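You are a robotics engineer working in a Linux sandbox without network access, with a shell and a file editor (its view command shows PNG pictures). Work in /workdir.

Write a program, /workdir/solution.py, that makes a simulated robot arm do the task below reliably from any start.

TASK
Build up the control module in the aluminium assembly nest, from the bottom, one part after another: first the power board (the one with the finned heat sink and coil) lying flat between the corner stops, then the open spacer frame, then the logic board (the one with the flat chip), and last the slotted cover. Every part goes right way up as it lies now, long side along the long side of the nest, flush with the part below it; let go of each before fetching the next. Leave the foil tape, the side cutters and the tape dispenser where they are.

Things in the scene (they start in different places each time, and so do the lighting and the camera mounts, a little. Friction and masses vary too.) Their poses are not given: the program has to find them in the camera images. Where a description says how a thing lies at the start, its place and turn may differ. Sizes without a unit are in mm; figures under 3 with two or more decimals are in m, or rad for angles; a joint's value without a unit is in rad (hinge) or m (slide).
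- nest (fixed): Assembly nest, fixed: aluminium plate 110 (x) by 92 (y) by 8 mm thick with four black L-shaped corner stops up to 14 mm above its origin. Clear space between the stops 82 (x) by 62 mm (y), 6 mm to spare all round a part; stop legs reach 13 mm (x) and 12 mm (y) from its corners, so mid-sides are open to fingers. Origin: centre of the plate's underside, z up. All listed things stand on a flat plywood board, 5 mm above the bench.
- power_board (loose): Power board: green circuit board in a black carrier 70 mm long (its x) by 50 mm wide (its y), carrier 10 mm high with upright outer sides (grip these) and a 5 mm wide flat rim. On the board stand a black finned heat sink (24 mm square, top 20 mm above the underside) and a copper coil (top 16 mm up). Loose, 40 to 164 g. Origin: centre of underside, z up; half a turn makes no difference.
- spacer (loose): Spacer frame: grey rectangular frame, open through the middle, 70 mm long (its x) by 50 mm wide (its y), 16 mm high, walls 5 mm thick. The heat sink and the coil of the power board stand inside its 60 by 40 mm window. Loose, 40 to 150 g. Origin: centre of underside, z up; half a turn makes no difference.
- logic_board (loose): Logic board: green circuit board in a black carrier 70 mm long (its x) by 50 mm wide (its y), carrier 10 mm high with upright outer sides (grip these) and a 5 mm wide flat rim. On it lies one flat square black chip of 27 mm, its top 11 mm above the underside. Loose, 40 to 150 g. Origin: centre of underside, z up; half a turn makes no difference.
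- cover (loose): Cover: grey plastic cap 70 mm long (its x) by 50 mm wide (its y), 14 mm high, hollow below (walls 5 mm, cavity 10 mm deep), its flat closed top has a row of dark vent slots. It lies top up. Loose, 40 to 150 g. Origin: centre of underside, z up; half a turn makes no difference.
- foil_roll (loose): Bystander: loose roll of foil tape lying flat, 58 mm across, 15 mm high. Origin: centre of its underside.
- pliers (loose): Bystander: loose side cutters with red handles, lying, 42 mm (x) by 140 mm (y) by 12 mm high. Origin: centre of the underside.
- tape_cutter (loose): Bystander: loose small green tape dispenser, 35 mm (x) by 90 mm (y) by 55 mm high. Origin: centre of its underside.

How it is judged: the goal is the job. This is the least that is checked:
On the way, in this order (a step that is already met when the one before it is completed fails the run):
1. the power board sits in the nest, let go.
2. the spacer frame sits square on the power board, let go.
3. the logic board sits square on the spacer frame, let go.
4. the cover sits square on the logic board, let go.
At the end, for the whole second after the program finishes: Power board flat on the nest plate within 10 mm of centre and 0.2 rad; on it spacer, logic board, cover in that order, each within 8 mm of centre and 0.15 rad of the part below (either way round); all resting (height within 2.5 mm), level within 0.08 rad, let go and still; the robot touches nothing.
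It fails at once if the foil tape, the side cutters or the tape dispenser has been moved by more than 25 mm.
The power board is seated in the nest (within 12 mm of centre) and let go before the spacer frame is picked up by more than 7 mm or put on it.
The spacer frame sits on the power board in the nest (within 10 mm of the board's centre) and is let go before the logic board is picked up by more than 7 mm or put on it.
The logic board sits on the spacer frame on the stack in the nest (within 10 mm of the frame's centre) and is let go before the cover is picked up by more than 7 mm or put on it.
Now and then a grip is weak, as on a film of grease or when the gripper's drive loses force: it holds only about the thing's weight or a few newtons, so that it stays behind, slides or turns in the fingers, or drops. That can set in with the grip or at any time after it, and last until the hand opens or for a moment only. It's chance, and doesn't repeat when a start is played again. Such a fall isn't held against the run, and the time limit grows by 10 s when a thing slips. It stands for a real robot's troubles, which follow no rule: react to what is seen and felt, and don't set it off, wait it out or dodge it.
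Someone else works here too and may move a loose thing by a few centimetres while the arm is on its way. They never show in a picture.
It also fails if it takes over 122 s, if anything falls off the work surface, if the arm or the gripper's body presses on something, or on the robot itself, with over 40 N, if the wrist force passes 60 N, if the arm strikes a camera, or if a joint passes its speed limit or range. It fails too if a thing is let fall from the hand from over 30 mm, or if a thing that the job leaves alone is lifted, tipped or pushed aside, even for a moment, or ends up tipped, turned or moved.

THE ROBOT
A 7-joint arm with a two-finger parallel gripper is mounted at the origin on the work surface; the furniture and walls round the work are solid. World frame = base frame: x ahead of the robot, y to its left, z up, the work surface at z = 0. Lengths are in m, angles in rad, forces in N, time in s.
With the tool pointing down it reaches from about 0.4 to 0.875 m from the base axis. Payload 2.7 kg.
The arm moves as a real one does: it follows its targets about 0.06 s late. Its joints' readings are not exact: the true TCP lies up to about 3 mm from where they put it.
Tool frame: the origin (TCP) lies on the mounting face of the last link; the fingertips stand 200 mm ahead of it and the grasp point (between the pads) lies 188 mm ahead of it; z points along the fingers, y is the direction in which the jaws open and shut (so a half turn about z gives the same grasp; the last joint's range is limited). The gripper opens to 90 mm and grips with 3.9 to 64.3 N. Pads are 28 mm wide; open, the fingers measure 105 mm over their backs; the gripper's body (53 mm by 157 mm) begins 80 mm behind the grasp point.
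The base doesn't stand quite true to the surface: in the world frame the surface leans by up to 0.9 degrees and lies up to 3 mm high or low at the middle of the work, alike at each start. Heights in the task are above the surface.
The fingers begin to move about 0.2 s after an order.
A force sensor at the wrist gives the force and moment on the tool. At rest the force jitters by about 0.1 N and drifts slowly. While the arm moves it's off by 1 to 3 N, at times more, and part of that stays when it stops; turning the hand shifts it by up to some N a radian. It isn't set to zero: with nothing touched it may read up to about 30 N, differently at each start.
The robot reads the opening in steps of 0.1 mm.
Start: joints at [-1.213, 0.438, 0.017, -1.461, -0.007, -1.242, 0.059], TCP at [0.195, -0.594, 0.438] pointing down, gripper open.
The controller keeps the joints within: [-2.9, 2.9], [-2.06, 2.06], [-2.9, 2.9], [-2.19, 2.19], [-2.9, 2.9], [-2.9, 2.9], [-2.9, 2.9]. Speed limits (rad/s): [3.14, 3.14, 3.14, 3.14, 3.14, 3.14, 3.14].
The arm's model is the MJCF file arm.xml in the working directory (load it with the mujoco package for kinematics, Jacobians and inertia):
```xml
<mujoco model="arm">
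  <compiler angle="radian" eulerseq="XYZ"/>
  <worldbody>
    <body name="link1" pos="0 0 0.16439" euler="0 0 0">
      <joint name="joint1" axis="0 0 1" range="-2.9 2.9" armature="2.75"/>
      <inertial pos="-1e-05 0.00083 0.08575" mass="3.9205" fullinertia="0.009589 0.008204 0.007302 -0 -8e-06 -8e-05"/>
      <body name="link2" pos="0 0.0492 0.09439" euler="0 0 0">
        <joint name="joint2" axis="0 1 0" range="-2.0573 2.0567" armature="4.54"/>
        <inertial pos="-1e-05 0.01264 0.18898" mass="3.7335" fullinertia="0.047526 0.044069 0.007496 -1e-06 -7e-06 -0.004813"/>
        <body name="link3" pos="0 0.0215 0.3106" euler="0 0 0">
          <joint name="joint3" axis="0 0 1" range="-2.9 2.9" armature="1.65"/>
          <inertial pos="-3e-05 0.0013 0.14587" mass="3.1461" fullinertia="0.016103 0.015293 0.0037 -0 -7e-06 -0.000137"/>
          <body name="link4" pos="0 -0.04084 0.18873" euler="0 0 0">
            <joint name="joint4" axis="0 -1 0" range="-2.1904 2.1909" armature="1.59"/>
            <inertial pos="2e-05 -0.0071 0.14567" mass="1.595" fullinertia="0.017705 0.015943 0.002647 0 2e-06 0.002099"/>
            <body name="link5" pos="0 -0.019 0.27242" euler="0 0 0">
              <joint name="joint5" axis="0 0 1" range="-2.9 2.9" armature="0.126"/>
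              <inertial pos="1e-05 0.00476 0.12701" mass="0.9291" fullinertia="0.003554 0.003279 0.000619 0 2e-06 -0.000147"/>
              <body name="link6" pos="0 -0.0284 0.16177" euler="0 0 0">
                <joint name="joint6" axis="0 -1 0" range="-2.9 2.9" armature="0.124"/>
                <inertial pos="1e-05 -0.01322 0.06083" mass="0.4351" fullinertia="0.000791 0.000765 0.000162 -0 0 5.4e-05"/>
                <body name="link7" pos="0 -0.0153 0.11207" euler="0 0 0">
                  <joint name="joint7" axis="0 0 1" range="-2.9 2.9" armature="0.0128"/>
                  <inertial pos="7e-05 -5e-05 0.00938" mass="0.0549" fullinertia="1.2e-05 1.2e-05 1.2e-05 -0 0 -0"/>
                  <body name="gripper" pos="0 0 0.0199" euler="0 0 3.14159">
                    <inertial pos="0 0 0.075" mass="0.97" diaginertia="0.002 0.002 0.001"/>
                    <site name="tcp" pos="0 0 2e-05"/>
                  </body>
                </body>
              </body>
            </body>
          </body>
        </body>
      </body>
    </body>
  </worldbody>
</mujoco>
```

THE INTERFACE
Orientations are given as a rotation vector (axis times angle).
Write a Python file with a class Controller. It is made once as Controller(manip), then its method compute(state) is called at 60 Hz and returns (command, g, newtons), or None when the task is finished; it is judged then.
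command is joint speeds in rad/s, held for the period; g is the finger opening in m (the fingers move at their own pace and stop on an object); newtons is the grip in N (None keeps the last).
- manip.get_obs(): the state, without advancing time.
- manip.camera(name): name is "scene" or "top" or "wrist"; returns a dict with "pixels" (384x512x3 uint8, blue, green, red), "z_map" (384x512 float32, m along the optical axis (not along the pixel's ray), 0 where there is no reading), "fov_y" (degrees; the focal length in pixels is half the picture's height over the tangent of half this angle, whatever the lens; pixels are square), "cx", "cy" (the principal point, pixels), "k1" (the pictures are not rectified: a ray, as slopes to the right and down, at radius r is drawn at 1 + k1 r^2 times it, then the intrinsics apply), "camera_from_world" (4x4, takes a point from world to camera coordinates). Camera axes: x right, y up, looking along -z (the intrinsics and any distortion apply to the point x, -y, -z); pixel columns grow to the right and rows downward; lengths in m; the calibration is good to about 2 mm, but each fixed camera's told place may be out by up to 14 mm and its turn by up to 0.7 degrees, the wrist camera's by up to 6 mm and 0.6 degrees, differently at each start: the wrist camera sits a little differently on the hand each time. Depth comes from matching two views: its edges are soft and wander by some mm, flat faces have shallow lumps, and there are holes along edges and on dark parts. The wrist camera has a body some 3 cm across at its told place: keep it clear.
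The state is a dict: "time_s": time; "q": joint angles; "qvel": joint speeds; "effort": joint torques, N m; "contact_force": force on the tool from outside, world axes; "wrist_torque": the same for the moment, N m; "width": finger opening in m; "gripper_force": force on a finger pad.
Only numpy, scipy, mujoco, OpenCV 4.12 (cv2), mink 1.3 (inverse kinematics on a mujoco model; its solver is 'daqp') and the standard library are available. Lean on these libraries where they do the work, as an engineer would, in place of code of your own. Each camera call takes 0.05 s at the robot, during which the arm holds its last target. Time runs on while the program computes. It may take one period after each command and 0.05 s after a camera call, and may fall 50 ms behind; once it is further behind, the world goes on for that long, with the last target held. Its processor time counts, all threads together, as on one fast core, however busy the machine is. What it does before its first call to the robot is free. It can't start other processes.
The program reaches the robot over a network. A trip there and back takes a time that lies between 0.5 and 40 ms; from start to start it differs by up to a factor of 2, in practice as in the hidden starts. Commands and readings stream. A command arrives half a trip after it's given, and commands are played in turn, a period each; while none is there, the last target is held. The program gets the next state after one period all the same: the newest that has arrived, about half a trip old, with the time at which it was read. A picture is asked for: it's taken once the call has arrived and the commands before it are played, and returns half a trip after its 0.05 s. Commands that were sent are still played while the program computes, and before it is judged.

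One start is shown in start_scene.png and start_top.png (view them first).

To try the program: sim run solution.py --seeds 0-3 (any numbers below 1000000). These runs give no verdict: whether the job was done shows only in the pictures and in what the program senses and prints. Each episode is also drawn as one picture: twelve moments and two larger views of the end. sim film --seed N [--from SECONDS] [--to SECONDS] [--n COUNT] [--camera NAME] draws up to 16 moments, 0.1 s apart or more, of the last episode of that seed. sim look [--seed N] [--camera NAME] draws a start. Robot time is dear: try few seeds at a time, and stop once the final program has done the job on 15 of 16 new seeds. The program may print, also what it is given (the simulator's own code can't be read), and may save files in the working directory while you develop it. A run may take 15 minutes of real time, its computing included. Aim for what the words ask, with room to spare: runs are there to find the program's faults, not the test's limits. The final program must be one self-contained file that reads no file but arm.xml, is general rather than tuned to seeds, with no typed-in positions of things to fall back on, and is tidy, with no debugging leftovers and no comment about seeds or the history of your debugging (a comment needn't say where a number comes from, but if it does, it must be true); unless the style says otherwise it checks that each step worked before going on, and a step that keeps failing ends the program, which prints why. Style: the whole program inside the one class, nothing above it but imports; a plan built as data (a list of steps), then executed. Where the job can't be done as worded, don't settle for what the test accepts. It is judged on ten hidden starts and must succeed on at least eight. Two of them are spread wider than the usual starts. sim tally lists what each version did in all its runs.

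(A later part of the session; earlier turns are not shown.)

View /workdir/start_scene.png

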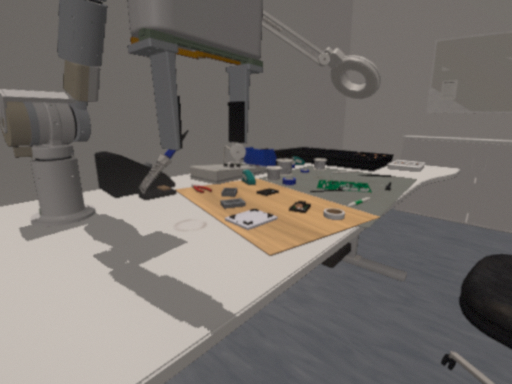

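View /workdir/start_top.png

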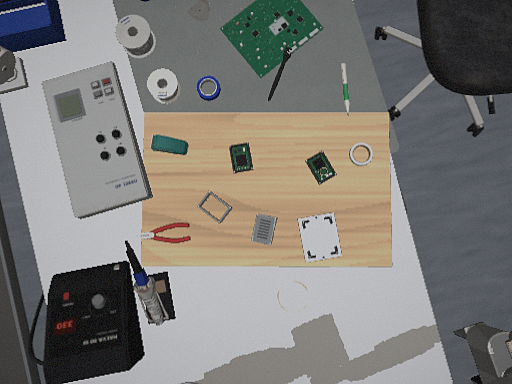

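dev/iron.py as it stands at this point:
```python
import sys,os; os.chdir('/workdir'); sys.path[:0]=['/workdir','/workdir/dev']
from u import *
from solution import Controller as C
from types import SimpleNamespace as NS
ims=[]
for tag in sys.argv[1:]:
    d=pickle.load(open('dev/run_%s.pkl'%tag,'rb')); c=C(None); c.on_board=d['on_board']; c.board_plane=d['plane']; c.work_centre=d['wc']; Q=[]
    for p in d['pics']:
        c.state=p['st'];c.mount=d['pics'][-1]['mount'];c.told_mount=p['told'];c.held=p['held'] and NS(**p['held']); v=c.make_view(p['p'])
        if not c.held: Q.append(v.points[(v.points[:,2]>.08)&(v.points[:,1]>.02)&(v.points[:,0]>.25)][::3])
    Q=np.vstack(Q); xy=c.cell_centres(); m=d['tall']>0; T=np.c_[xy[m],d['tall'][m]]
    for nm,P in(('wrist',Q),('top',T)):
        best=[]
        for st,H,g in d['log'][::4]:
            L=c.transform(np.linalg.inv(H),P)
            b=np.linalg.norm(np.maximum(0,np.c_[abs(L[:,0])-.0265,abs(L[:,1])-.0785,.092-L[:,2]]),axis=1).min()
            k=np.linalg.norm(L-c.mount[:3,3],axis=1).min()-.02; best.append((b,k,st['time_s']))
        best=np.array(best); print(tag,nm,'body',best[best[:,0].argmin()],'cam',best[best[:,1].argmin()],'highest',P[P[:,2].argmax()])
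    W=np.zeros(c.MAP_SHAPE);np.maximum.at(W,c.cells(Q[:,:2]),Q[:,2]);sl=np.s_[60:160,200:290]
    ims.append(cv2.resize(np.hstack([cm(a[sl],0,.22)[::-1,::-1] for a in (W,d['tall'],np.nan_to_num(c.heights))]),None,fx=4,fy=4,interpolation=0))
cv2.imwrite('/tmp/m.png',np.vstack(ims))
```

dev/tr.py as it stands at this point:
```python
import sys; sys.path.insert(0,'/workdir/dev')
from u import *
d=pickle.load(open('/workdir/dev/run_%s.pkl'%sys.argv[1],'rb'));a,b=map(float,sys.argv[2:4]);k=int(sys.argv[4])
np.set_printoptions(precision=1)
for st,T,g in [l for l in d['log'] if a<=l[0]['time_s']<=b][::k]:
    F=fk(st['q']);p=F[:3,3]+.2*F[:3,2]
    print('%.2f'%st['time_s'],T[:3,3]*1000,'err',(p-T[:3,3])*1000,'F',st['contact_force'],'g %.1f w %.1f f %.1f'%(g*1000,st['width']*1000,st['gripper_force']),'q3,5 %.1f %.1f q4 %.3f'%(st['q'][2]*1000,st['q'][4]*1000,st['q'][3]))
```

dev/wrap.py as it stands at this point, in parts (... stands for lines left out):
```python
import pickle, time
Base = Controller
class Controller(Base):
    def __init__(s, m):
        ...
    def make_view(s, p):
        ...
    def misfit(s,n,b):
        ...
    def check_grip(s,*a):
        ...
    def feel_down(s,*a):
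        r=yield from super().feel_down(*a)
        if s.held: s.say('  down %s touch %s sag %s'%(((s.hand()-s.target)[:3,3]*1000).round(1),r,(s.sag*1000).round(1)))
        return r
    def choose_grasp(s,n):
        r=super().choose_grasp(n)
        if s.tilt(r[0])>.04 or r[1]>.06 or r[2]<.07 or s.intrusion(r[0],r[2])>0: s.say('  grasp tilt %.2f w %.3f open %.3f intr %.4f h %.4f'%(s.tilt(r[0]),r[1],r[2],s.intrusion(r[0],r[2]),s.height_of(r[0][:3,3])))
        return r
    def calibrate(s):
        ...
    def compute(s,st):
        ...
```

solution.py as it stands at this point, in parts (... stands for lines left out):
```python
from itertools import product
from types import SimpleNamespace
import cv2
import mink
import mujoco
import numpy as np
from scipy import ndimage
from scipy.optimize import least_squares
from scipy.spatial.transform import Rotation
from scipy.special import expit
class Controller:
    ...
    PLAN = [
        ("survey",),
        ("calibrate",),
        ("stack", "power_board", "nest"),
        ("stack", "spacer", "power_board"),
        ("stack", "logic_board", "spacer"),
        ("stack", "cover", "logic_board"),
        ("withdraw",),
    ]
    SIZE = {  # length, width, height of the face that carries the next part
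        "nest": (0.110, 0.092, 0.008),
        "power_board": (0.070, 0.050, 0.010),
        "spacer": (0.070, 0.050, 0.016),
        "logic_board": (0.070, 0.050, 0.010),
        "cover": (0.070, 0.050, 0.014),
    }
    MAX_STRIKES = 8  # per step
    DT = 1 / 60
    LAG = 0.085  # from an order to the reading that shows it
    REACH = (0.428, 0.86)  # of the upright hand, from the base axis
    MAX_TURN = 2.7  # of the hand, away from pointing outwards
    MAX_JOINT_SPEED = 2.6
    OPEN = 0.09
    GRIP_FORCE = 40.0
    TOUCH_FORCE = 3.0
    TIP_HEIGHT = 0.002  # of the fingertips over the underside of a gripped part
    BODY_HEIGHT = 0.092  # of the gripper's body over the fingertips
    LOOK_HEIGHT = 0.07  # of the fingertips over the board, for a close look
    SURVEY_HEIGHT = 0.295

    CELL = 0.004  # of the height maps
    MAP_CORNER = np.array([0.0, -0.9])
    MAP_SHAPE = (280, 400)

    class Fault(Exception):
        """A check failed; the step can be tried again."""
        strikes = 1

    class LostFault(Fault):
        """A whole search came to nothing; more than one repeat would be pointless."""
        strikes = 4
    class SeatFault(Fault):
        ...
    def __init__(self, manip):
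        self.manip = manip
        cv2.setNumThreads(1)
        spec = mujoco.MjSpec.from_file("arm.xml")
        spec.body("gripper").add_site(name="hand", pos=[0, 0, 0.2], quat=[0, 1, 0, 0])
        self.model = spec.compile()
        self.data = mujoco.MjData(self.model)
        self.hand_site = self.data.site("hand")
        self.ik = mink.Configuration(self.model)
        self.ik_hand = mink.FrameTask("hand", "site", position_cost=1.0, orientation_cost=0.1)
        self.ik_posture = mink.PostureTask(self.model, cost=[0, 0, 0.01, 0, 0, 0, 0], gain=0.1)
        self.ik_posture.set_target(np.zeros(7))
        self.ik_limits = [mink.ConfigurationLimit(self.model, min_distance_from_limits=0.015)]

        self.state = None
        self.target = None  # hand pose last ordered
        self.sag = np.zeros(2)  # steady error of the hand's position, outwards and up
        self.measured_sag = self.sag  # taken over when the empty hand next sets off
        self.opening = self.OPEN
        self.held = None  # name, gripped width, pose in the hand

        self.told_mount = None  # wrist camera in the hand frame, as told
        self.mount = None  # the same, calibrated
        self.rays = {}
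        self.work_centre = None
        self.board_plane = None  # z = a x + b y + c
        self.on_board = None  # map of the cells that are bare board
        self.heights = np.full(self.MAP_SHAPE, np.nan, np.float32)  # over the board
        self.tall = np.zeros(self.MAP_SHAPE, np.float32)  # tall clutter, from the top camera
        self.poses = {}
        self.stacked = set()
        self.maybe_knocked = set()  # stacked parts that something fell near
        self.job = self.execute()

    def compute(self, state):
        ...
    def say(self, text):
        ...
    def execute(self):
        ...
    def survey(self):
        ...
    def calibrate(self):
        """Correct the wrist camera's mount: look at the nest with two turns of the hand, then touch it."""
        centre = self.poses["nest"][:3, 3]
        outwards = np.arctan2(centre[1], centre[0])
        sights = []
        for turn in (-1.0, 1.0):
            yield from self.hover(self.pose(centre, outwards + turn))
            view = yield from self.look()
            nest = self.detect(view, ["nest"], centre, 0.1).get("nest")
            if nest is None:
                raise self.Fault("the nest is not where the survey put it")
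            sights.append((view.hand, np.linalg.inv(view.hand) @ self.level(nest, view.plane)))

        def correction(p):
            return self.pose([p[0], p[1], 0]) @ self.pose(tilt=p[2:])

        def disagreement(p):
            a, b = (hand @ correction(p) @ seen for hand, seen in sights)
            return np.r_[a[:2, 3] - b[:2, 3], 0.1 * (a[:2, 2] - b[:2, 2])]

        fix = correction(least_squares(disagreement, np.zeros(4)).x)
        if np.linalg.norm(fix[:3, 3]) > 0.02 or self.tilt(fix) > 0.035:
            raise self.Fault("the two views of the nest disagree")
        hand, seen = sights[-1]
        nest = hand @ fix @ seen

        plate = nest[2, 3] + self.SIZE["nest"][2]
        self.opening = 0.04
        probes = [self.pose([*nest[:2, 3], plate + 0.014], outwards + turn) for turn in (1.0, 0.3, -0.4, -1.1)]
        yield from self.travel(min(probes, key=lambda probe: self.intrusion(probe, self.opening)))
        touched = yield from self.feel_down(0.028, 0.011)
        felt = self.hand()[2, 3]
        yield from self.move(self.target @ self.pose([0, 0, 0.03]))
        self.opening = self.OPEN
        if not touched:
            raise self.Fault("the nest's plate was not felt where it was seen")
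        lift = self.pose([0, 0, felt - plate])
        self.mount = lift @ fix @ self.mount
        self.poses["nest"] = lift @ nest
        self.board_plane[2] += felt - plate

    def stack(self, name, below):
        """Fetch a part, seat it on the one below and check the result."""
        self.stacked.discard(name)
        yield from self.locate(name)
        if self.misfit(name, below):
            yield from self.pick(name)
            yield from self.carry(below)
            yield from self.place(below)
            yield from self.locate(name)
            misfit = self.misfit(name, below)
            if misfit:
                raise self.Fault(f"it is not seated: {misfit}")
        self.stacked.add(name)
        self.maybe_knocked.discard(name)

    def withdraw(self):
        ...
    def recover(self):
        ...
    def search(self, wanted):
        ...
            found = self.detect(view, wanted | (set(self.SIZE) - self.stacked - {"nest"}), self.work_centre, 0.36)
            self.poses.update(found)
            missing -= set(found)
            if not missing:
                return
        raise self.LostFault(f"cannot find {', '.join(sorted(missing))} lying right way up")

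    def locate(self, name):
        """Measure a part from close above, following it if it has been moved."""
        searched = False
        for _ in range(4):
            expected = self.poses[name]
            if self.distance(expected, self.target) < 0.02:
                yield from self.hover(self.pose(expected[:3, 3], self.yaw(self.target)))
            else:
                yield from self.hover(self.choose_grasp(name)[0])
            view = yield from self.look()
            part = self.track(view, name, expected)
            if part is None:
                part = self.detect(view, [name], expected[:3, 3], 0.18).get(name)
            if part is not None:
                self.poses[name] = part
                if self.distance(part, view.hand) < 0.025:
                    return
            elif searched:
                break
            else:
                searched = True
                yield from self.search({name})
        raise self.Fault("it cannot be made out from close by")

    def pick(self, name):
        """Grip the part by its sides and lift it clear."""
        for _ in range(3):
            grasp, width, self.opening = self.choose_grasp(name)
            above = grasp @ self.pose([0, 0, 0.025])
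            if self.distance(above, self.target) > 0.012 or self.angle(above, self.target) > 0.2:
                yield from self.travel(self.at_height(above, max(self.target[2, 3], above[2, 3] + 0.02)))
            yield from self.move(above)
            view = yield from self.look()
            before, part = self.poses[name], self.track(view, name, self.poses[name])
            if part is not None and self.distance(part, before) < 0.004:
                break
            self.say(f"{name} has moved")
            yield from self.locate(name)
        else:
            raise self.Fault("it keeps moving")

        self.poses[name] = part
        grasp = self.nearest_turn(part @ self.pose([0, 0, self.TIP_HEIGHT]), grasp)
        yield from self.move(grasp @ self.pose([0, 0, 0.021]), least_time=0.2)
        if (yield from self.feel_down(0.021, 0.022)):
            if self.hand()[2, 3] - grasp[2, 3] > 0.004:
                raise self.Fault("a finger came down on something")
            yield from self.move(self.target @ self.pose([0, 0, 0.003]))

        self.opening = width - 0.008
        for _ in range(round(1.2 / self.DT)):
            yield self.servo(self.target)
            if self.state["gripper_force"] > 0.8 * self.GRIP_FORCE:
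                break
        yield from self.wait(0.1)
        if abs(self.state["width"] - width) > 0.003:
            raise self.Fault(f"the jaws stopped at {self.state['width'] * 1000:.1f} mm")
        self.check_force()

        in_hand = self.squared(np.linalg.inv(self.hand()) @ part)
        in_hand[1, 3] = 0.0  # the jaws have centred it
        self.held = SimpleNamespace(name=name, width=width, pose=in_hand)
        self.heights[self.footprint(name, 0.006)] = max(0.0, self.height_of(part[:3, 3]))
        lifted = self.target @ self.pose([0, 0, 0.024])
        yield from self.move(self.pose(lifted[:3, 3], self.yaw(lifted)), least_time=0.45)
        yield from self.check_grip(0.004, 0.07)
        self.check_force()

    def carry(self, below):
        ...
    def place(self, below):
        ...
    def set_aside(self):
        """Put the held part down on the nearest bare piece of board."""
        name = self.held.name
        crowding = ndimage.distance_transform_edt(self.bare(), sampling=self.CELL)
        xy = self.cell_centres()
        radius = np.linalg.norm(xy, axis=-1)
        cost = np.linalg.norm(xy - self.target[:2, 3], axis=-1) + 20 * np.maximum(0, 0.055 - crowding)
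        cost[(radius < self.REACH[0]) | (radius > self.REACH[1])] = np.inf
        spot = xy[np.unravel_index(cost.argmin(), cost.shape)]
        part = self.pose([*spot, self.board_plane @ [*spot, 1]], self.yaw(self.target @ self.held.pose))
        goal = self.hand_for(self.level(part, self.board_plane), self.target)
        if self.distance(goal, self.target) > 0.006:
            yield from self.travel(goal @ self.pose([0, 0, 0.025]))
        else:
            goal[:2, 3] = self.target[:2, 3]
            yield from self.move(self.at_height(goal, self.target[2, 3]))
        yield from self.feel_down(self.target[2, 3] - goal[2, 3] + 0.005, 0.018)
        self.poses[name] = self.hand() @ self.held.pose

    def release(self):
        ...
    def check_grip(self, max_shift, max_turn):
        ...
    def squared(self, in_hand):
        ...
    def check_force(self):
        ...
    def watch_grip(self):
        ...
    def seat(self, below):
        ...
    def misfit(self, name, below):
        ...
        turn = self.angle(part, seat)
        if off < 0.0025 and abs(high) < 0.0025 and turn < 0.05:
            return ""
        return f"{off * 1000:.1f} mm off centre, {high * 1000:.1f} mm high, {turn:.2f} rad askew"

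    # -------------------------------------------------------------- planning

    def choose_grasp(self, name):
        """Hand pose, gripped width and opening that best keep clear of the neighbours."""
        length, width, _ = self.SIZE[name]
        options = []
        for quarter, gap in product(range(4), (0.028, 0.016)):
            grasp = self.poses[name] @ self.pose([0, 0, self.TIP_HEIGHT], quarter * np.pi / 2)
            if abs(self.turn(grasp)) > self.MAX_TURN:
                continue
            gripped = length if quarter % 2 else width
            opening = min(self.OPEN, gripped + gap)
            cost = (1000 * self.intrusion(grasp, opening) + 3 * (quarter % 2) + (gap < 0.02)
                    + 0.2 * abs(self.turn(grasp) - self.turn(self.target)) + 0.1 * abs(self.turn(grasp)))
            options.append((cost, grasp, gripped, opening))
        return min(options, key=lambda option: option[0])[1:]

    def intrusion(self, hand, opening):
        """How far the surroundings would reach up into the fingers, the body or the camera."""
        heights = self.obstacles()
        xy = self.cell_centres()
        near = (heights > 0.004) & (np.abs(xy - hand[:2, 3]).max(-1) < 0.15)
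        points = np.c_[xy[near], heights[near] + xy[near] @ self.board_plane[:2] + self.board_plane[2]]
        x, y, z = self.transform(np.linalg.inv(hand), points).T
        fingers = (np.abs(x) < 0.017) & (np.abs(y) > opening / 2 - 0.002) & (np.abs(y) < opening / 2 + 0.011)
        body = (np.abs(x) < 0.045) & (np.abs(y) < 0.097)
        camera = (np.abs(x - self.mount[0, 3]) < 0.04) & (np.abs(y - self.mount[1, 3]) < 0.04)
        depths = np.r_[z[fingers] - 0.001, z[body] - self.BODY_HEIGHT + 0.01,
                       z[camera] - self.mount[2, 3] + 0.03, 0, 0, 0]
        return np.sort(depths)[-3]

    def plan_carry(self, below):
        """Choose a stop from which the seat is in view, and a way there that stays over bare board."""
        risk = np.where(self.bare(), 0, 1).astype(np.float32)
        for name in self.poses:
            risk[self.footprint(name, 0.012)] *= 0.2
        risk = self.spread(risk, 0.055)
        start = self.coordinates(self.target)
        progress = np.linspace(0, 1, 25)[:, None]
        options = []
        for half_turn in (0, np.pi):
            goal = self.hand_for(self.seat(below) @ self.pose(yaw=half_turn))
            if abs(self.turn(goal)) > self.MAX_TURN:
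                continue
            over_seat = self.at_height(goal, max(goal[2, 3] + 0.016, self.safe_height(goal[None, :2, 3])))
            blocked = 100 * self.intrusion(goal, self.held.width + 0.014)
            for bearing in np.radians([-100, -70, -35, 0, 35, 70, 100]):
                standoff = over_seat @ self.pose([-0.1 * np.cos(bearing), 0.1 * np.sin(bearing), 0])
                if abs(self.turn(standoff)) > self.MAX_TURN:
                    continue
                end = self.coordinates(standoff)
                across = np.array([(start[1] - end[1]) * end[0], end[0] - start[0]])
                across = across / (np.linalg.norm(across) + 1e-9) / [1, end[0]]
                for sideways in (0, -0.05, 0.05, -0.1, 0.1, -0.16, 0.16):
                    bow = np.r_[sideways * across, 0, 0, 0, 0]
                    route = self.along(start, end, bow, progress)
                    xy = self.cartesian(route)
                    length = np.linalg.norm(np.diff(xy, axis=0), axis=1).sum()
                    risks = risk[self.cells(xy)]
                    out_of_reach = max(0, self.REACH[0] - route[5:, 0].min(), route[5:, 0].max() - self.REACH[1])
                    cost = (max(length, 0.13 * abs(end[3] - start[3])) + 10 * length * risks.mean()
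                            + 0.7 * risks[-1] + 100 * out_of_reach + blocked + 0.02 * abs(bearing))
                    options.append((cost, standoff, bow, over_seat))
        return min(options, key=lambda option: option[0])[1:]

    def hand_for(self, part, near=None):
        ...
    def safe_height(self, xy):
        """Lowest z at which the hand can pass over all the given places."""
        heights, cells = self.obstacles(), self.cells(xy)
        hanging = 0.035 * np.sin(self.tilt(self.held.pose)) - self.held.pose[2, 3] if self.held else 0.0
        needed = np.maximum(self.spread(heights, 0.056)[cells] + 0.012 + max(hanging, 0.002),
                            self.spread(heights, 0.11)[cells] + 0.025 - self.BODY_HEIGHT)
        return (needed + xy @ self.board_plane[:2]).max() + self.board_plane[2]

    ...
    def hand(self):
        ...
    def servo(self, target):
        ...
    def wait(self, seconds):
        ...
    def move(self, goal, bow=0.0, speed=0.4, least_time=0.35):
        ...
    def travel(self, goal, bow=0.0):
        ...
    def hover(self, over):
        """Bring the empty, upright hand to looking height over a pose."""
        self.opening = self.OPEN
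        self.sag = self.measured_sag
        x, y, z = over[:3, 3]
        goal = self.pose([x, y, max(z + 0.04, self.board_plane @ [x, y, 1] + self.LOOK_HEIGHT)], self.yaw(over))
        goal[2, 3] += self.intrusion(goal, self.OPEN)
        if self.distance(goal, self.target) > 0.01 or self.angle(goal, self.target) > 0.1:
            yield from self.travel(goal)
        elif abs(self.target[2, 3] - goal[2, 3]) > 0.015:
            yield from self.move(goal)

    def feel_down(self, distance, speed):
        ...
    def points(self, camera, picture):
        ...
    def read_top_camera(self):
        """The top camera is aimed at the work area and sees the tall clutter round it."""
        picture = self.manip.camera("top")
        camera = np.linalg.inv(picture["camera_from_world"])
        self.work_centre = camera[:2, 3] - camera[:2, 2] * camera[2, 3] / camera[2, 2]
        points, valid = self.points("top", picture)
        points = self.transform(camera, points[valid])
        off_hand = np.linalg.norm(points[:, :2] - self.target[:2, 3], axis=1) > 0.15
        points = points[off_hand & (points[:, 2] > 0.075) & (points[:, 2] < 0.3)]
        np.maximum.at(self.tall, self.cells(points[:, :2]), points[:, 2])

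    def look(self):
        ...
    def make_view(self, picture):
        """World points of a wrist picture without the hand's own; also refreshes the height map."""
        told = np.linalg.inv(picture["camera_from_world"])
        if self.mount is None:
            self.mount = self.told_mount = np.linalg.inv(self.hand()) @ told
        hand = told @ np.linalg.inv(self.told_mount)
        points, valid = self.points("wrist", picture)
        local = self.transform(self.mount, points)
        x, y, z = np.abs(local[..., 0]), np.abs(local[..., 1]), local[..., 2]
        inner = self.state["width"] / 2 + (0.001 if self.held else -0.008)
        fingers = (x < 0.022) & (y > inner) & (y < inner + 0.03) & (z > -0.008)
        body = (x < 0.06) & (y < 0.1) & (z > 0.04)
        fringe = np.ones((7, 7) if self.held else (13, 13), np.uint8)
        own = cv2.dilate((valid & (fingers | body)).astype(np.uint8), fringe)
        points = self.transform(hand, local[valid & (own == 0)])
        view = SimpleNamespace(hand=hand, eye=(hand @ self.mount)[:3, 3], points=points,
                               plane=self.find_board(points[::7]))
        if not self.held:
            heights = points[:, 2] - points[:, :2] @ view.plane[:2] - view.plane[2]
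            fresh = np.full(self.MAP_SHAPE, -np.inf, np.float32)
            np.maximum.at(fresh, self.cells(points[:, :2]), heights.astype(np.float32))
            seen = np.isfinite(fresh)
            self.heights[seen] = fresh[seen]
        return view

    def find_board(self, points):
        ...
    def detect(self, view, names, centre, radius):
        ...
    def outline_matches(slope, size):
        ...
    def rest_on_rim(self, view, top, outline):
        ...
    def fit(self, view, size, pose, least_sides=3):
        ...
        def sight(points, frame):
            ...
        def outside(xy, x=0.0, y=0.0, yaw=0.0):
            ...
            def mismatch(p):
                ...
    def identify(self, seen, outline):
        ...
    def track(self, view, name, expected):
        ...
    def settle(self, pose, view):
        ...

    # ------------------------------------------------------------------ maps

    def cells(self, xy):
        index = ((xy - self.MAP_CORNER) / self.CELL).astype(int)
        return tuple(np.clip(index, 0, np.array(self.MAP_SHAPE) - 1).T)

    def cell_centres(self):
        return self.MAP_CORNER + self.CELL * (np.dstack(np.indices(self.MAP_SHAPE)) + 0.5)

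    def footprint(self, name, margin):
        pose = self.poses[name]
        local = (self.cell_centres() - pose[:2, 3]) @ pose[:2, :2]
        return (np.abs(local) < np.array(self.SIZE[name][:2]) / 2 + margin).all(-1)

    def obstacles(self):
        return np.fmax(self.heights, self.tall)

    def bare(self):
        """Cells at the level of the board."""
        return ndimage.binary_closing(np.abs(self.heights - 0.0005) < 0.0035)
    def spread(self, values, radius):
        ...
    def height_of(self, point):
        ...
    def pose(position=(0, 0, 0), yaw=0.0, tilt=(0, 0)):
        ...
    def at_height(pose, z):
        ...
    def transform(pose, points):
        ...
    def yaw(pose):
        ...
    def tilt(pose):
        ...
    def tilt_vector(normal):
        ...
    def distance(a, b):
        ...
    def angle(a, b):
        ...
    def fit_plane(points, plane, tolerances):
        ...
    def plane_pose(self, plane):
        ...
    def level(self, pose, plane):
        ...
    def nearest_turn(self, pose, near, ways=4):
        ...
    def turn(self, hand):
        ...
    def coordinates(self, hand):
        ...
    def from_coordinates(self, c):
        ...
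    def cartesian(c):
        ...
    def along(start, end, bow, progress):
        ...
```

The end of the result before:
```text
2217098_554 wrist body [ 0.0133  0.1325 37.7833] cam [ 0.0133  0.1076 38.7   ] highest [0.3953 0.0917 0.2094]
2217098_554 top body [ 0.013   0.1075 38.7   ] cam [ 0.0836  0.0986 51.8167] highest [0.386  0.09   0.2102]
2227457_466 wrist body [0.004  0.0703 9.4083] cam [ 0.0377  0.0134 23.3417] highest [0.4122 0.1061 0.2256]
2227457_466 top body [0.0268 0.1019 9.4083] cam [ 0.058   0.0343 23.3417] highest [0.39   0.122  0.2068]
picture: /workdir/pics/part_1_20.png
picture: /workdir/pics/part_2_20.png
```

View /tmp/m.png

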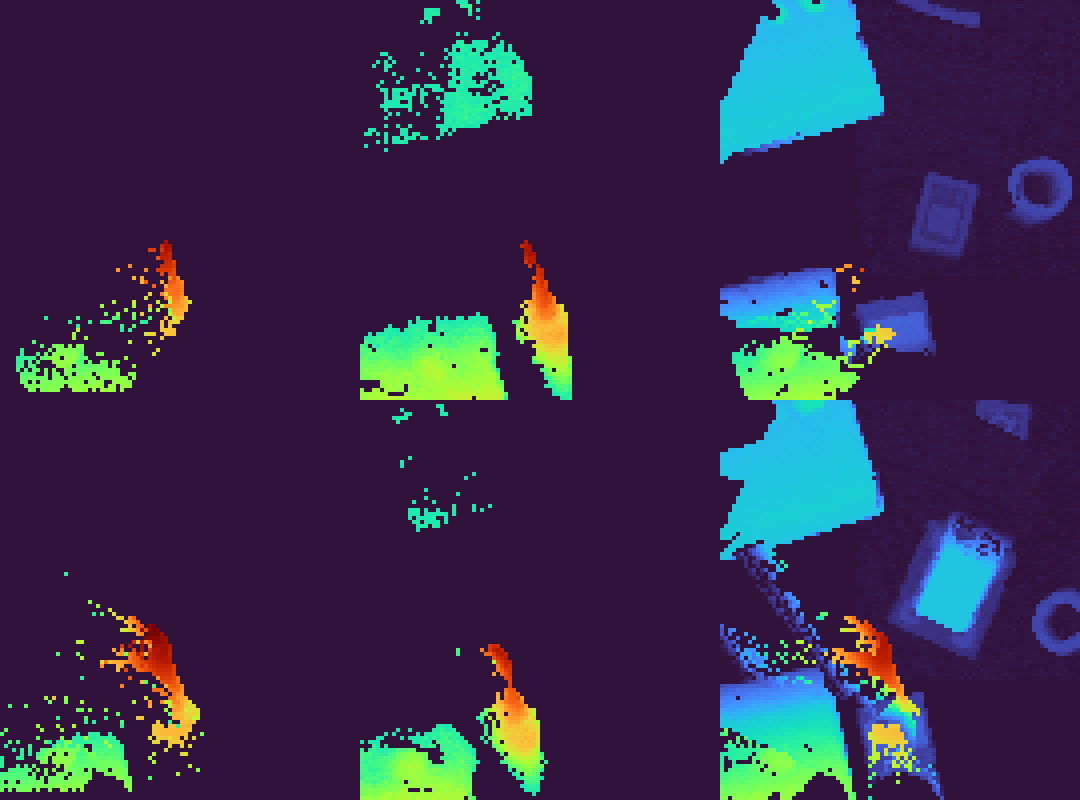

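```bash
cd /workdir; python - <<'E'
s=open('solution.py').read()
def rep(a,b,n=1):
    global s
    assert s.count(a)==n,(a,s.count(a))
    s=s.replace(a,b)
def between(a,b,new):
    global s
    i=s.index(a); j=s.index(b,i); s=s[:i]+new+s[j:]
between('    def choose_grasp','    def plan_carry','''    def choose_grasp(self, name, below):
        """Hand pose, gripped width and opening that keep clearest of the surroundings, here and at the seat."""
        length, width, _ = self.SIZE[name]
        at_seat = [self.seat(below) @ self.pose(yaw=quarter * np.pi / 2) for quarter in range(4)]
        seat_costs = [self.crowding(hand) if abs(self.turn(hand)) < self.MAX_TURN else np.inf for hand in at_seat]
        options = []
        for quarter, gap in product(range(4), (0.028, 0.016)):
            grasp = self.poses[name] @ self.pose([0, 0, self.TIP_HEIGHT], quarter * np.pi / 2)
            if abs(self.turn(grasp)) > self.MAX_TURN:
                continue
            endwise = quarter % 2
            gripped = length if endwise else width
            opening = min(self.OPEN, gripped + gap)
            cost = (1000 * self.intrusion(grasp, opening) + self.crowding(grasp) + min(seat_costs[endwise::2])
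                    + 3 * endwise + (gap < 0.02)
                    + 0.2 * abs(self.turn(grasp) - self.turn(self.target)) + 0.1 * abs(self.turn(grasp)))
            options.append((cost, grasp, gripped, opening))
        return min(options, key=lambda option: option[0])[1:]

    def intrusion(self, hand, opening):
        """How far the surroundings would reach up into the fingers."""
        x, y, z = self.surroundings(hand, self.heights)
        under = (np.abs(x) < 0.017) & (np.abs(y) > opening / 2 - 0.002) & (np.abs(y) < opening / 2 + 0.011)
        return np.sort(np.r_[z[under] - 0.001, 0, 0, 0])[-3]

    def crowding(self, hand):
        """A cost that grows as tall clutter comes within 5 cm of the gripper's body, the wrist or the camera."""
        x, y, z = self.surroundings(hand, self.tall)
        body = np.maximum(np.abs(x) - 0.027, np.abs(y) - 0.079)[z > self.BODY_HEIGHT - 0.01]
        wrist = np.hypot(x, y)[z > 0.16] - 0.05
        camera = np.hypot(x - self.mount[0, 3], y - self.mount[1, 3])[z > self.mount[2, 3] - 0.06] - 0.025
        return 30 * (1 - np.r_[body, wrist, camera, 0.05].min() / 0.05) ** 2

    def surroundings(self, hand, heights):
        """x, y, z in the hand's frame of what stands near it on a height map."""
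        xy = self.CELLS[heights > 0.004]
        points = np.c_[xy, heights[heights > 0.004] + xy @ self.board_plane[:2] + self.board_plane[2]]
        return self.transform(np.linalg.inv(hand), points[np.abs(xy - hand[:2, 3]).max(1) < 0.17]).T

''')
rep('''    MAP_SHAPE = (280, 400)
''','''    MAP_SHAPE = (280, 400)
    CELLS = MAP_CORNER + CELL * (np.dstack(np.indices(MAP_SHAPE)) + 0.5)  # x, y of their centres
''')
between('    def cell_centres','    def footprint','')
s=s.replace("self.cell_centres()","self.CELLS")
rep("blocked = 100 * self.intrusion(goal, self.held.width + 0.014)","blocked = 0.2 * self.crowding(goal)")
between('        heights, cells = self.obstacles()','        return (needed','''        cells = self.cells(xy)
        hanging = 0.035 * np.sin(self.tilt(self.held.pose)) - self.held.pose[2, 3] if self.held else 0.0
        for_fingers = self.spread(np.fmax(self.heights, self.tall), 0.056)[cells] + 0.012 + max(hanging, 0.002)
        for_body = self.spread(self.tall, 0.125)[cells] + 0.04 - self.BODY_HEIGHT
        needed = np.maximum(for_fingers, for_body)
''')
between('    def obstacles','    def bare','')
between('''        goal = self.pose([x, y, max(z + 0.04''','''        if self.distance(goal, self.target) > 0.01 or''','''        z = max(z + 0.04, self.board_plane @ [x, y, 1] + self.LOOK_HEIGHT, self.safe_height(over[None, :2, 3]))
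        goal = self.pose([x, y, z], self.yaw(over))
''')
rep('''        probes = [self.pose([*nest[:2, 3], plate + 0.014], outwards + turn) for turn in (1.0, 0.3, -0.4, -1.1)]
        yield from self.travel(min(probes, key=lambda probe: self.intrusion(probe, self.opening)))
''','''        probes = [self.pose([*nest[:2, 3], plate + 0.014], outwards + turn) for turn in np.arange(1.0, -2.1, -0.5)]
        yield from self.travel(min(probes, key=self.crowding))
''')
rep("self.locate(name)","self.locate(name, below)",3)
rep("def locate(self, name)","def locate(self, name, below)")
rep("self.pick(name)","self.pick(name, below)")
rep("def pick(self, name)","def pick(self, name, below)")
rep("self.choose_grasp(name)","self.choose_grasp(name, below)",2)
rep("self.distance(above, self.target) > 0.012 or self.angle(above, self.target) > 0.2:","self.distance(above, self.target) > 0.006 or self.angle(above, self.target) > 0.08:")
rep('''            self.heights[seen] = fresh[seen]
''','''            self.heights[seen] = fresh[seen]
            sharper = self.near_tall & (fresh > 0.09)
            self.tall[sharper] = np.maximum(self.tall, fresh)[sharper]
''')
rep('''        np.maximum.at(self.tall, self.cells(points[:, :2]), points[:, 2])
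''','''        np.maximum.at(self.tall, self.cells(points[:, :2]), points[:, 2])
        self.near_tall = self.spread(self.tall, 0.035) > 0.1
''')
rep('''np.float32)  # tall clutter, from the top camera
''','''np.float32)  # clutter that could meet the gripper's body
        self.near_tall = np.zeros(self.MAP_SHAPE, bool)  # where wrist pictures may add to it
''')
open('solution.py','w').write(s)
w=open('dev/wrap.py').read()
w=w.replace("def choose_grasp(s,n):","def choose_grasp(s,n,b):").replace("choose_grasp(n)","choose_grasp(n,b)").replace("or s.intrusion(r[0],r[2])>0:","or s.intrusion(r[0],r[2])>0 or s.crowding(r[0])>0:").replace("h %.4f'%(","h %.4f crowd %.0f'%(").replace("s.height_of(r[0][:3,3])))","s.height_of(r[0][:3,3]),s.crowding(r[0])))")
open('dev/wrap.py','w').write(w)
E
cat solution.py dev/wrap.py > dev/dbg.py; sim run dev/dbg.py --seeds 20,28 | grep -vE 'down \[|drawn|hand \[.*tilt 0.000' | tee /tmp/o; python dev/iron.py $(grep -o 'tag .*' /tmp/o | cut -c5-)
```

```text
seed 20: ran (68.48 s, 1.92 s of it while the program computed)
  peaks (forces smoothed over 0.04 s; joint_speed as a share of its limit): {'wrist_N': 16.84, 'joint_speed': 0.69}; upsets: ['power_board was moved 26 mm at 3.6 s']
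  printed:
    [  2.2 s] survey: done
    [ 10.0 s]   cal [-1.4  1.8 -2.8] 0.0081 tag 2238833_554
    [ 10.0 s] calibrate: done
    [ 10.0 s]   grasp tilt 0.00 w 0.070 open 0.090 intr 0.0018 h 0.0053 crowd 0
    [ 11.1 s]   grasp tilt 0.01 w 0.070 open 0.090 intr 0.0000 h 0.0013 crowd 0
    [ 11.9 s]   grasp tilt 0.01 w 0.070 open 0.090 intr 0.0000 h 0.0014 crowd 0
    [ 20.5 s]   fit power_board [-0.1  0.  -0.5] yaw -0.010
    [ 20.5 s] stack power_board: done
    [ 30.2 s]   fit spacer [ 0.2 -0.3 -0.1] yaw -0.004
    [ 30.2 s] stack spacer: done
    [ 30.2 s]   grasp tilt 0.00 w 0.050 open 0.078 intr 0.0000 h 0.0053 crowd 18
    [ 33.0 s]   grasp tilt 0.01 w 0.050 open 0.078 intr 0.0000 h 0.0011 crowd 18
    [ 36.6 s] stack logic_board: it slipped out of the fingers
    [ 38.3 s]   grasp tilt 0.01 w 0.050 open 0.078 intr 0.0000 h 0.0010 crowd 18
    [ 49.7 s]   fit logic_board [0.4 0.4 0.1] yaw 0.005
    [ 49.7 s] stack logic_board: done
    [ 54.1 s] stack cover: the grip is only 15.8 N
    [ 66.5 s]   fit cover [-0.3 -0.2  0.1] yaw -0.007
    [ 66.5 s] stack cover: done
    [ 67.1 s] withdraw: done
seed 28: ran (73.05 s, 1.65 s of it while the program computed)
  peaks (forces smoothed over 0.04 s; joint_speed as a share of its limit): {'wrist_N': 16.54, 'joint_speed': 0.7}
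  printed:
    [  2.2 s] survey: done
    [ 11.0 s]   cal [-1.4 -1.   4.1] 0.0079 tag 2238831_466
    [ 11.0 s] calibrate: done
    [ 23.9 s]   fit power_board [-1.   0.3 -0.7] yaw 0.010
    [ 23.9 s] stack power_board: done
    [ 40.2 s]   fit spacer [-1.   0.2 -0.3] yaw -0.010
    [ 40.2 s] stack spacer: done
    [ 51.6 s]   fit logic_board [-0.3 -0.2  0.5] yaw -0.005
    [ 51.6 s] stack logic_board: done
    [ 57.9 s] stack cover: it slipped in the fingers by 4.1 mm and 0.01 rad
    [ 71.1 s]   fit cover [-0.9  0.3  0.6] yaw -0.013
    [ 71.1 s] stack cover: done
    [ 71.7 s] withdraw: done
2 run
Traceback (most recent call last):
  File "/workdir/dev/iron.py", line 11, in <module>
    Q=np.vstack(Q); xy=c.cell_centres(); m=d['tall']>0; T=np.c_[xy[m],d['tall'][m]]
                       ^^^^^^^^^^^^^^
AttributeError: 'Controller' object has no attribute 'cell_centres'
```

```bash
cd /workdir; sed -i 's/c.cell_centres()/c.CELLS/' dev/iron.py; python dev/iron.py 2238833_554 2238831_466; python dev/tr.py 2238831_466 55.8 61 8; python dev/tr.py 2238833_554 53.2 57.5 8; sed -n '/def pick/,/def check_grip/p' solution.py
```

```text
2238833_554 wrist body [ 0.0124  0.108  39.0833] cam [ 0.013   0.1074 34.2333] highest [0.3956 0.0937 0.2099]
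2238833_554 top body [ 0.0113  0.1061 39.0833] cam [ 0.0821  0.094  56.3   ] highest [0.386  0.09   0.2102]
2238831_466 wrist body [0.0353 0.1362 7.2417] cam [0.0401 0.1277 6.5167] highest [0.412  0.1061 0.226 ]
2238831_466 top body [ 0.034   0.1315 22.8417] cam [0.0427 0.1274 6.5167] highest [0.414  0.106  0.2235]
55.80 [ 499.  -357.5   22.6] err [ 0.8 -1.1  3.1] F [-5.1  2.8  8.7] g 78.0 w 78.0 f 0.0 q3,5 -0.6 2.5 q4 -1.696
55.93 [ 499.  -357.5   19.6] err [ 0.  -0.6  2.5] F [-5.4  2.5  8.1] g 78.0 w 78.0 f 0.0 q3,5 -0.6 2.5 q4 -1.699
56.07 [ 499.  -357.5   16.7] err [-0.2 -0.5  2.4] F [-5.1  2.6  7.7] g 78.0 w 78.0 f 0.0 q3,5 -0.6 2.5 q4 -1.700
56.20 [ 499.1 -357.5   13.8] err [-0.3 -0.4  2.3] F [-4.8  2.3  7.6] g 78.0 w 78.0 f 0.0 q3,5 -0.6 2.6 q4 -1.702
56.33 [ 499.1 -357.5   10.8] err [-0.3 -0.4  2.3] F [-4.5  2.6  8.1] g 78.0 w 78.0 f 0.0 q3,5 -0.6 2.5 q4 -1.703
56.47 [ 499.1 -357.5    7.9] err [-0.2 -0.2  2.3] F [-5.2  2.5  8.2] g 78.0 w 78.0 f 0.0 q3,5 -0.6 3.5 q4 -1.704
56.60 [ 499.1 -357.5    7.2] err [-0.4 -0.1  0.6] F [-4.7  2.6  7.7] g 78.0 w 78.0 f 0.0 q3,5 -0.6 3.5 q4 -1.705
56.73 [ 499.1 -357.5    7.2] err [-0.5 -0.1  0.4] F [-4.8  2.4  7.7] g 42.0 w 78.0 f 0.0 q3,5 -0.6 3.5 q4 -1.705
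56.87 [ 499.1 -357.5    7.2] err [-0.5 -0.1  0.4] F [-4.9  2.4  7.9] g 42.0 w 76.6 f 0.0 q3,5 -0.6 3.5 q4 -1.705
57.00 [ 499.1 -357.5    7.2] err [-0.4 -0.1  0.4] F [-4.8  2.3  7.8] g 42.0 w 63.1 f 0.0 q3,5 -0.6 3.5 q4 -1.705
57.13 [ 499.1 -357.5    7.2] err [-0.4 -0.1  0.4] F [-4.9  2.5  7.9] g 42.0 w 49.7 f 40.0 q3,5 -0.6 3.5 q4 -1.705
57.27 [ 499.1 -357.5    7.8] err [-0.5 -0.1 -0.2] F [-4.9  2.4  7.6] g 42.0 w 49.7 f 40.0 q3,5 -0.6 3.5 q4 -1.705
57.40 [ 499.  -357.5   16.7] err [-0.9  0.3 -8.9] F [-4.   2.   5.8] g 42.0 w 49.7 f 40.0 q3,5 -0.5 3.5 q4 -1.705
57.53 [ 499.  -357.5   28.4] err [ -4.7   2.7 -11.5] F [-3.9  3.   6.6] g 42.0 w 49.9 f 8.8 q3,5 -0.6 3.5 q4 -1.703
57.67 [ 499.  -357.5   31.2] err [-1.5  0.7 -1.7] F [-4.5  2.9  8.7] g 42.0 w 49.5 f 40.0 q3,5 -0.6 3.5 q4 -1.694
57.80 [ 499.  -357.5   31.2] err [-1.1 -0.2  0.2] F [-4.9  2.8  6.5] g 42.0 w 49.5 f 40.0 q3,5 -0.6 1.5 q4 -1.692
57.98 [ 499.  -357.5   31.2] err [-1.2 -0.3  0.3] F [-4.7  2.5  6.7] g 42.0 w 49.5 f 40.0 q3,5 -0.6 0.6 q4 -1.692
58.12 [ 499.  -357.5   31.2] err [-0.5  0.2  0.8] F [-5.3  2.7  6.5] g 42.0 w 49.5 f 40.0 q3,5 0.8 0.5 q4 -1.692
58.25 [ 499.  -357.5   31.2] err [ 2.7 -1.8  2.9] F [-4.1  2.2  7.5] g 42.0 w 49.5 f 40.0 q3,5 0.8 0.5 q4 -1.695
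58.38 [ 499.  -357.5   31.2] err [ 1.5 -0.4  2.1] F [-4.5  2.   6.7] g 42.0 w 49.5 f 40.0 q3,5 0.8 3.0 q4 -1.700
58.52 [ 499.  -357.5   30.9] err [1.1 0.2 1.9] F [-4.5  2.3  7. ] g 42.0 w 49.5 f 40.0 q3,5 0.8 4.4 q4 -1.701
58.65 [ 499.  -357.5   28.5] err [1.4 0.4 3.8] F [-4.5  2.6  6.8] g 42.0 w 49.5 f 40.0 q3,5 0.8 5.3 q4 -1.703
58.78 [ 499.  -357.5   26.1] err [1.9 0.2 5.7] F [-4.9  2.   7. ] g 42.0 w 49.5 f 40.0 q3,5 0.8 5.7 q4 -1.704
58.92 [ 499.1 -357.5   23.7] err [1.9 0.2 5.7] F [-4.5  2.5  7.7] g 42.0 w 49.5 f 40.0 q3,5 0.8 6.0 q4 -1.705
59.05 [ 499.1 -357.5   21.3] err [1.3 0.6 3.8] F [-4.3  2.3  7. ] g 42.0 w 49.5 f 40.0 q3,5 0.9 6.2 q4 -1.707
59.18 [ 499.1 -357.5   18.9] err [0.5 0.4 2.6] F [-4.9  1.8  6.9] g 42.0 w 49.5 f 40.0 q3,5 0.8 6.2 q4 -1.708
59.32 [ 499.2 -357.6   16.5] err [0.3 0.3 2.1] F [-5.   2.8  7.4] g 42.0 w 49.5 f 40.0 q3,5 0.8 6.2 q4 -1.709
59.45 [ 499.2 -357.6   14.1] err [0.2 0.3 2. ] F [-3.8  2.6  6.4] g 42.0 w 49.5 f 40.0 q3,5 0.9 6.2 q4 -1.709
59.58 [ 499.2 -357.6   11.7] err [0.2 0.3 1.9] F [-4.1  2.4  7.8] g 42.0 w 49.5 f 40.0 q3,5 0.9 6.2 q4 -1.710
59.72 [ 499.3 -357.6   10.2] err [0.2 0.2 1.7] F [-6.4  5.2 22.6] g 42.0 w 49.5 f 40.0 q3,5 0.8 6.1 q4 -1.711
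59.85 [ 499.3 -357.6   10.2] err [0.3 0.2 1.7] F [-6.2  4.9 21.9] g 64.0 w 49.5 f 40.0 q3,5 0.8 6.2 q4 -1.711
59.98 [ 499.3 -357.6   10.2] err [0.2 0.2 1.7] F [-6.3  4.9 21.7] g 64.0 w 49.5 f 40.0 q3,5 0.8 6.2 q4 -1.711
60.12 [ 499.3 -357.6   10.2] err [0.5 0.1 1.1] F [-4.7  2.6  7.1] g 64.0 w 55.2 f 0.0 q3,5 0.8 6.2 q4 -1.711
60.25 [ 499.2 -357.6   13.8] err [ 0.4  0.2 -2.8] F [-4.8  2.9  7.8] g 64.0 w 63.3 f 0.0 q3,5 0.8 6.2 q4 -1.711
60.38 [ 498.9 -357.5   37.5] err [ -2.9   2.4 -21.7] F [-6.6  2.7  6.2] g 64.0 w 64.0 f 0.0 q3,5 0.9 6.2 q4 -1.711
60.52 [ 498.5 -357.4   65.7] err [ -4.7   3.8 -22.1] F [-4.6  3.9  8. ] g 64.0 w 64.0 f 0.0 q3,5 0.8 6.2 q4 -1.702
60.65 [ 498.4 -357.3   74.1] err [-2.2  2.3 -6.4] F [-4.6  2.1  9.1] g 64.0 w 64.0 f 0.0 q3,5 0.7 6.2 q4 -1.687
60.78 [ 498.4 -357.3   74.1] err [-1.3  1.8 -2.3] F [-5.1  2.6  7.5] g 90.0 w 64.0 f 0.0 q3,5 0.9 6.2 q4 -1.683
60.97 [ 498.4 -357.3   73.4] err [-0.8  1.4 -1.1] F [-4.8  2.7  7.3] g 78.0 w 69.7 f 0.0 q3,5 0.8 6.2 q4 -1.682
53.20 [ 599.3 -338.3    6.5] err [-0.3  0.3  0.6] F [ 5.4 -1.   1.1] g 42.0 w 67.0 f 0.0 q3,5 0.0 0.7 q4 -1.484
53.33 [ 599.3 -338.3    6.5] err [-0.3  0.2  0.6] F [ 5.3 -1.1  1.1] g 42.0 w 51.2 f 0.0 q3,5 0.0 0.7 q4 -1.484
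53.47 [ 599.3 -338.3    6.6] err [-0.3  0.2  0.5] F [ 5.4 -1.   0.9] g 42.0 w 49.8 f 40.0 q3,5 0.0 0.6 q4 -1.484
53.60 [ 599.3 -338.3   13. ] err [-0.2  0.3 -5.8] F [ 5.5 -1.   1. ] g 42.0 w 49.8 f 40.0 q3,5 0.1 0.7 q4 -1.484
53.73 [ 599.2 -338.3   25.5] err [ -4.7   2.5 -13.5] F [ 4.4 -1.1  0.3] g 42.0 w 49.8 f 40.0 q3,5 0.1 0.7 q4 -1.483
53.87 [ 599.2 -338.3   30.5] err [-2.1  1.2 -4.3] F [ 6.4 -1.7  1.3] g 42.0 w 49.9 f 15.9 q3,5 0.0 0.7 q4 -1.473
54.00 [ 599.2 -338.3   30.5] err [-0.4  0.4  0.3] F [ 5.5 -1.2  0.5] g 42.0 w 49.9 f 15.8 q3,5 0.0 0.7 q4 -1.469
54.18 [ 599.2 -338.3   30.5] err [-0.7  0.5  0.3] F [ 5.3 -1.3  0.2] g 42.0 w 49.9 f 15.8 q3,5 0.1 0.7 q4 -1.469
54.32 [ 599.2 -338.3   30.5] err [-0.7  0.5  0.4] F [ 5.1 -1.4  0.2] g 42.0 w 49.9 f 15.8 q3,5 0.0 0.7 q4 -1.469
54.45 [ 599.2 -338.3   30.5] err [-0.   0.2  1.2] F [ 5.5 -1.2  0.4] g 42.0 w 49.9 f 15.8 q3,5 0.0 0.7 q4 -1.467
54.58 [ 599.2 -338.3   30.5] err [0.1 0.1 1.4] F [ 5.2 -1.2  0.4] g 42.0 w 49.9 f 15.8 q3,5 0.1 0.7 q4 -1.466
54.72 [ 599.2 -338.3   30.5] err [0.1 0.1 1.4] F [ 5.2 -1.2  0.6] g 42.0 w 49.9 f 15.8 q3,5 0.0 0.7 q4 -1.466
54.85 [ 599.2 -338.3   28.4] err [0.1 0.1 3.6] F [ 5.2 -1.   0.4] g 42.0 w 49.9 f 15.8 q3,5 0.0 0.7 q4 -1.466
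54.98 [ 599.2 -338.3   26. ] err [0.1 0.1 5.9] F [ 4.9 -0.9  0.6] g 42.0 w 49.9 f 15.8 q3,5 0.1 0.7 q4 -1.466
55.12 [ 599.2 -338.3   23.6] err [ 1.8 -0.8  7.6] F [ 5.5 -0.8  1. ] g 42.0 w 49.9 f 15.8 q3,5 0.0 0.7 q4 -1.466
55.25 [ 599.2 -338.2   21.2] err [ 2.3 -1.   6.3] F [ 5.1 -2.   0.8] g 42.0 w 49.9 f 15.8 q3,5 0.0 0.7 q4 -1.466
55.38 [ 599.2 -338.2   18.8] err [ 1.9 -0.9  4.7] F [ 5.4 -1.7 -0.5] g 42.0 w 49.9 f 15.8 q3,5 0.0 0.7 q4 -1.467
55.52 [ 599.2 -338.2   16.4] err [0.8 0.  3.1] F [ 5.8 -0.7  0.5] g 42.0 w 49.9 f 15.8 q3,5 0.0 1.8 q4 -1.470
55.65 [ 599.2 -338.2   14. ] err [0.3 0.3 2.5] F [ 5.4 -1.4  0.8] g 42.0 w 49.9 f 15.8 q3,5 0.0 1.8 q4 -1.472
55.78 [ 599.2 -338.2   11.6] err [0.2 0.4 2.4] F [ 5.3 -1.1  0. ] g 42.0 w 49.9 f 15.8 q3,5 0.0 1.9 q4 -1.474
55.92 [ 599.2 -338.2    9.2] err [0.1 0.4 2.3] F [ 5.4 -1.6  0.2] g 42.0 w 49.9 f 15.8 q3,5 0.1 1.9 q4 -1.475
56.05 [ 599.2 -338.2    6.8] err [0.1 0.4 2.3] F [ 6.  -1.6  0.2] g 42.0 w 49.9 f 15.8 q3,5 0.0 1.9 q4 -1.476
56.18 [ 599.2 -338.2    4.4] err [0.1 0.3 2.4] F [ 5.  -1.4  3.1] g 42.0 w 49.9 f 15.8 q3,5 0.0 1.8 q4 -1.477
56.32 [ 599.2 -338.2    2.3] err [0.3 0.2 2.4] F [ 5.1 -1.5  2.5] g 42.0 w 49.9 f 15.8 q3,5 -0.0 1.8 q4 -1.477
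56.45 [ 599.2 -338.2    2.3] err [0.7 0.  2.2] F [ 4.5 -0.8 12.3] g 64.0 w 49.9 f 16.0 q3,5 0.0 1.8 q4 -1.477
56.58 [ 599.2 -338.2    2.3] err [0.7 0.1 2.2] F [ 4.8 -0.8 12.3] g 64.0 w 49.9 f 15.8 q3,5 0.0 1.8 q4 -1.477
56.72 [ 599.2 -338.2    2.3] err [-0.2 -1.1  2.2] F [-3.7 -8.8 14. ] g 64.0 w 55.5 f 6.2 q3,5 -0.7 1.2 q4 -1.477
56.85 [ 599.2 -338.2    7.5] err [-0.7 -2.1 -2.9] F [-3.7 -9.  13.3] g 64.0 w 63.3 f 6.0 q3,5 -1.0 1.1 q4 -1.477
56.98 [ 599.2 -338.3   33.7] err [ -4.5   0.5 -24. ] F [ 6.1 -1.5 -0.4] g 64.0 w 64.0 f 0.0 q3,5 -0.5 1.9 q4 -1.477
57.12 [ 599.2 -338.3   64. ] err [ -6.5   1.5 -25. ] F [ 4.2  0.1 -0.3] g 64.0 w 64.0 f 0.0 q3,5 -0.5 1.8 q4 -1.466
57.25 [ 599.2 -338.4   74.5] err [-3.7  0.2 -8.8] F [ 5.  -1.5  2.4] g 64.0 w 64.0 f 0.0 q3,5 -0.5 1.8 q4 -1.448
57.38 [ 599.2 -338.4   74.6] err [-2.5 -0.5 -2.9] F [ 5.4 -1.5  0.8] g 90.0 w 64.0 f 0.0 q3,5 -0.5 1.8 q4 -1.443
    def pick(self, name, below):
        """Grip the part by its sides and lift it clear."""
        for _ in range(3):
            grasp, width, self.opening = self.choose_grasp(name, below)
            above = grasp @ self.pose([0, 0, 0.025])
            if self.distance(above, self.target) > 0.006 or self.angle(above, self.target) > 0.08:
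                yield from self.travel(self.at_height(above, max(self.target[2, 3], above[2, 3] + 0.02)))
            yield from self.move(above)
            view = yield from self.look()
            before, part = self.poses[name], self.track(view, name, self.poses[name])
            if part is not None and self.distance(part, before) < 0.004:
                break
            self.say(f"{name} has moved")
            yield from self.locate(name, below)
        else:
            raise self.Fault("it keeps moving")

        self.poses[name] = part
        grasp = self.nearest_turn(part @ self.pose([0, 0, self.TIP_HEIGHT]), grasp)
        yield from self.move(grasp @ self.pose([0, 0, 0.021]), least_time=0.2)
        if (yield from self.feel_down(0.021, 0.022)):
            if self.hand()[2, 3] - grasp[2, 3] > 0.004:
                raise self.Fault("a finger came down on something")
            yield from self.move(self.target @ self.pose([0, 0, 0.003]))

        self.opening = width - 0.008
        for _ in range(round(1.2 / self.DT)):
            yield self.servo(self.target)
            if self.state["gripper_force"] > 0.8 * self.GRIP_FORCE:
                break
        yield from self.wait(0.1)
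        if abs(self.state["width"] - width) > 0.003:
            raise self.Fault(f"the jaws stopped at {self.state['width'] * 1000:.1f} mm")
        self.check_force()

        in_hand = self.squared(np.linalg.inv(self.hand()) @ part)
        in_hand[1, 3] = 0.0  # the jaws have centred it
        self.held = SimpleNamespace(name=name, width=width, pose=in_hand)
        self.heights[self.footprint(name, 0.006)] = max(0.0, self.height_of(part[:3, 3]))
        lifted = self.target @ self.pose([0, 0, 0.024])
        yield from self.move(self.pose(lifted[:3, 3], self.yaw(lifted)), least_time=0.45)
        yield from self.check_grip(0.004, 0.07)
        self.check_force()

    def carry(self, below):
        """Bring the held part to just over its seat, checking the seat on the way."""
        standoff, bow, over_seat = self.plan_carry(below)
        yield from self.travel(standoff, bow)
        view = yield from self.check_grip(0.003, 0.06)
        self.check_force()
        if below != "nest":
            seat = self.fit(view, self.SIZE[below], self.poses[below], least_sides=2)
            tolerance = 0.0018 if below in self.maybe_knocked else 0.0035
            if (seat is None or np.linalg.norm((seat.pose - self.poses[below])[:3, 3]) > tolerance
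                    or self.angle(seat.pose, self.poses[below]) > 0.07):
                raise self.SeatFault(f"the {below} is no longer where it was put")
        yield from self.travel(over_seat)

    def place(self, below):
        """Lower the held part until it is felt to rest on its seat, and let go."""
        yield from self.check_grip(0.008, 0.08)
        seat = self.seat(below)
        goal = self.hand_for(seat, self.target)
        yield from self.move(goal @ self.pose([0, 0, 0.006]))
        touched = yield from self.feel_down(0.010, 0.008)
        gap = self.hand()[2, 3] - goal[2, 3]
        if touched and gap > 0.003:
            raise self.Fault(f"it met something {gap * 1000:.1f} mm over its seat")
        self.poses[self.held.name] = seat
        yield from self.release()

    def set_aside(self):
        """Put the held part down on the nearest bare piece of board."""
        name = self.held.name
        crowding = ndimage.distance_transform_edt(self.bare(), sampling=self.CELL)
        xy = self.CELLS
        radius = np.linalg.norm(xy, axis=-1)
        cost = np.linalg.norm(xy - self.target[:2, 3], axis=-1) + 20 * np.maximum(0, 0.055 - crowding)
        cost[(radius < self.REACH[0]) | (radius > self.REACH[1])] = np.inf
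        spot = xy[np.unravel_index(cost.argmin(), cost.shape)]
        part = self.pose([*spot, self.board_plane @ [*spot, 1]], self.yaw(self.target @ self.held.pose))
        goal = self.hand_for(self.level(part, self.board_plane), self.target)
        if self.distance(goal, self.target) > 0.006:
            yield from self.travel(goal @ self.pose([0, 0, 0.025]))
        else:
            goal[:2, 3] = self.target[:2, 3]
            yield from self.move(self.at_height(goal, self.target[2, 3]))
        yield from self.feel_down(self.target[2, 3] - goal[2, 3] + 0.005, 0.018)
        self.poses[name] = self.hand() @ self.held.pose

    def release(self):
        """Open the jaws a little and draw the fingers up past the part."""
        self.held = None
        if self.opening < self.state["width"] - 0.001 or self.opening < 0.05:
            self.opening = min(self.OPEN, max(self.state["width"], 0.05) + 0.014)
        for _ in range(round(1.0 / self.DT)):
            yield self.servo(self.target)
            if self.state["width"] > self.opening - 0.005:
                break
        rise = 0.03 if self.tilt(self.target) > 0.05 else self.LOOK_HEIGHT - self.height_of(self.target[:3, 3])
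        yield from self.move(self.target @ self.pose([0, 0, max(rise, 0.03)]))

    def check_grip(self, max_shift, max_turn):
```

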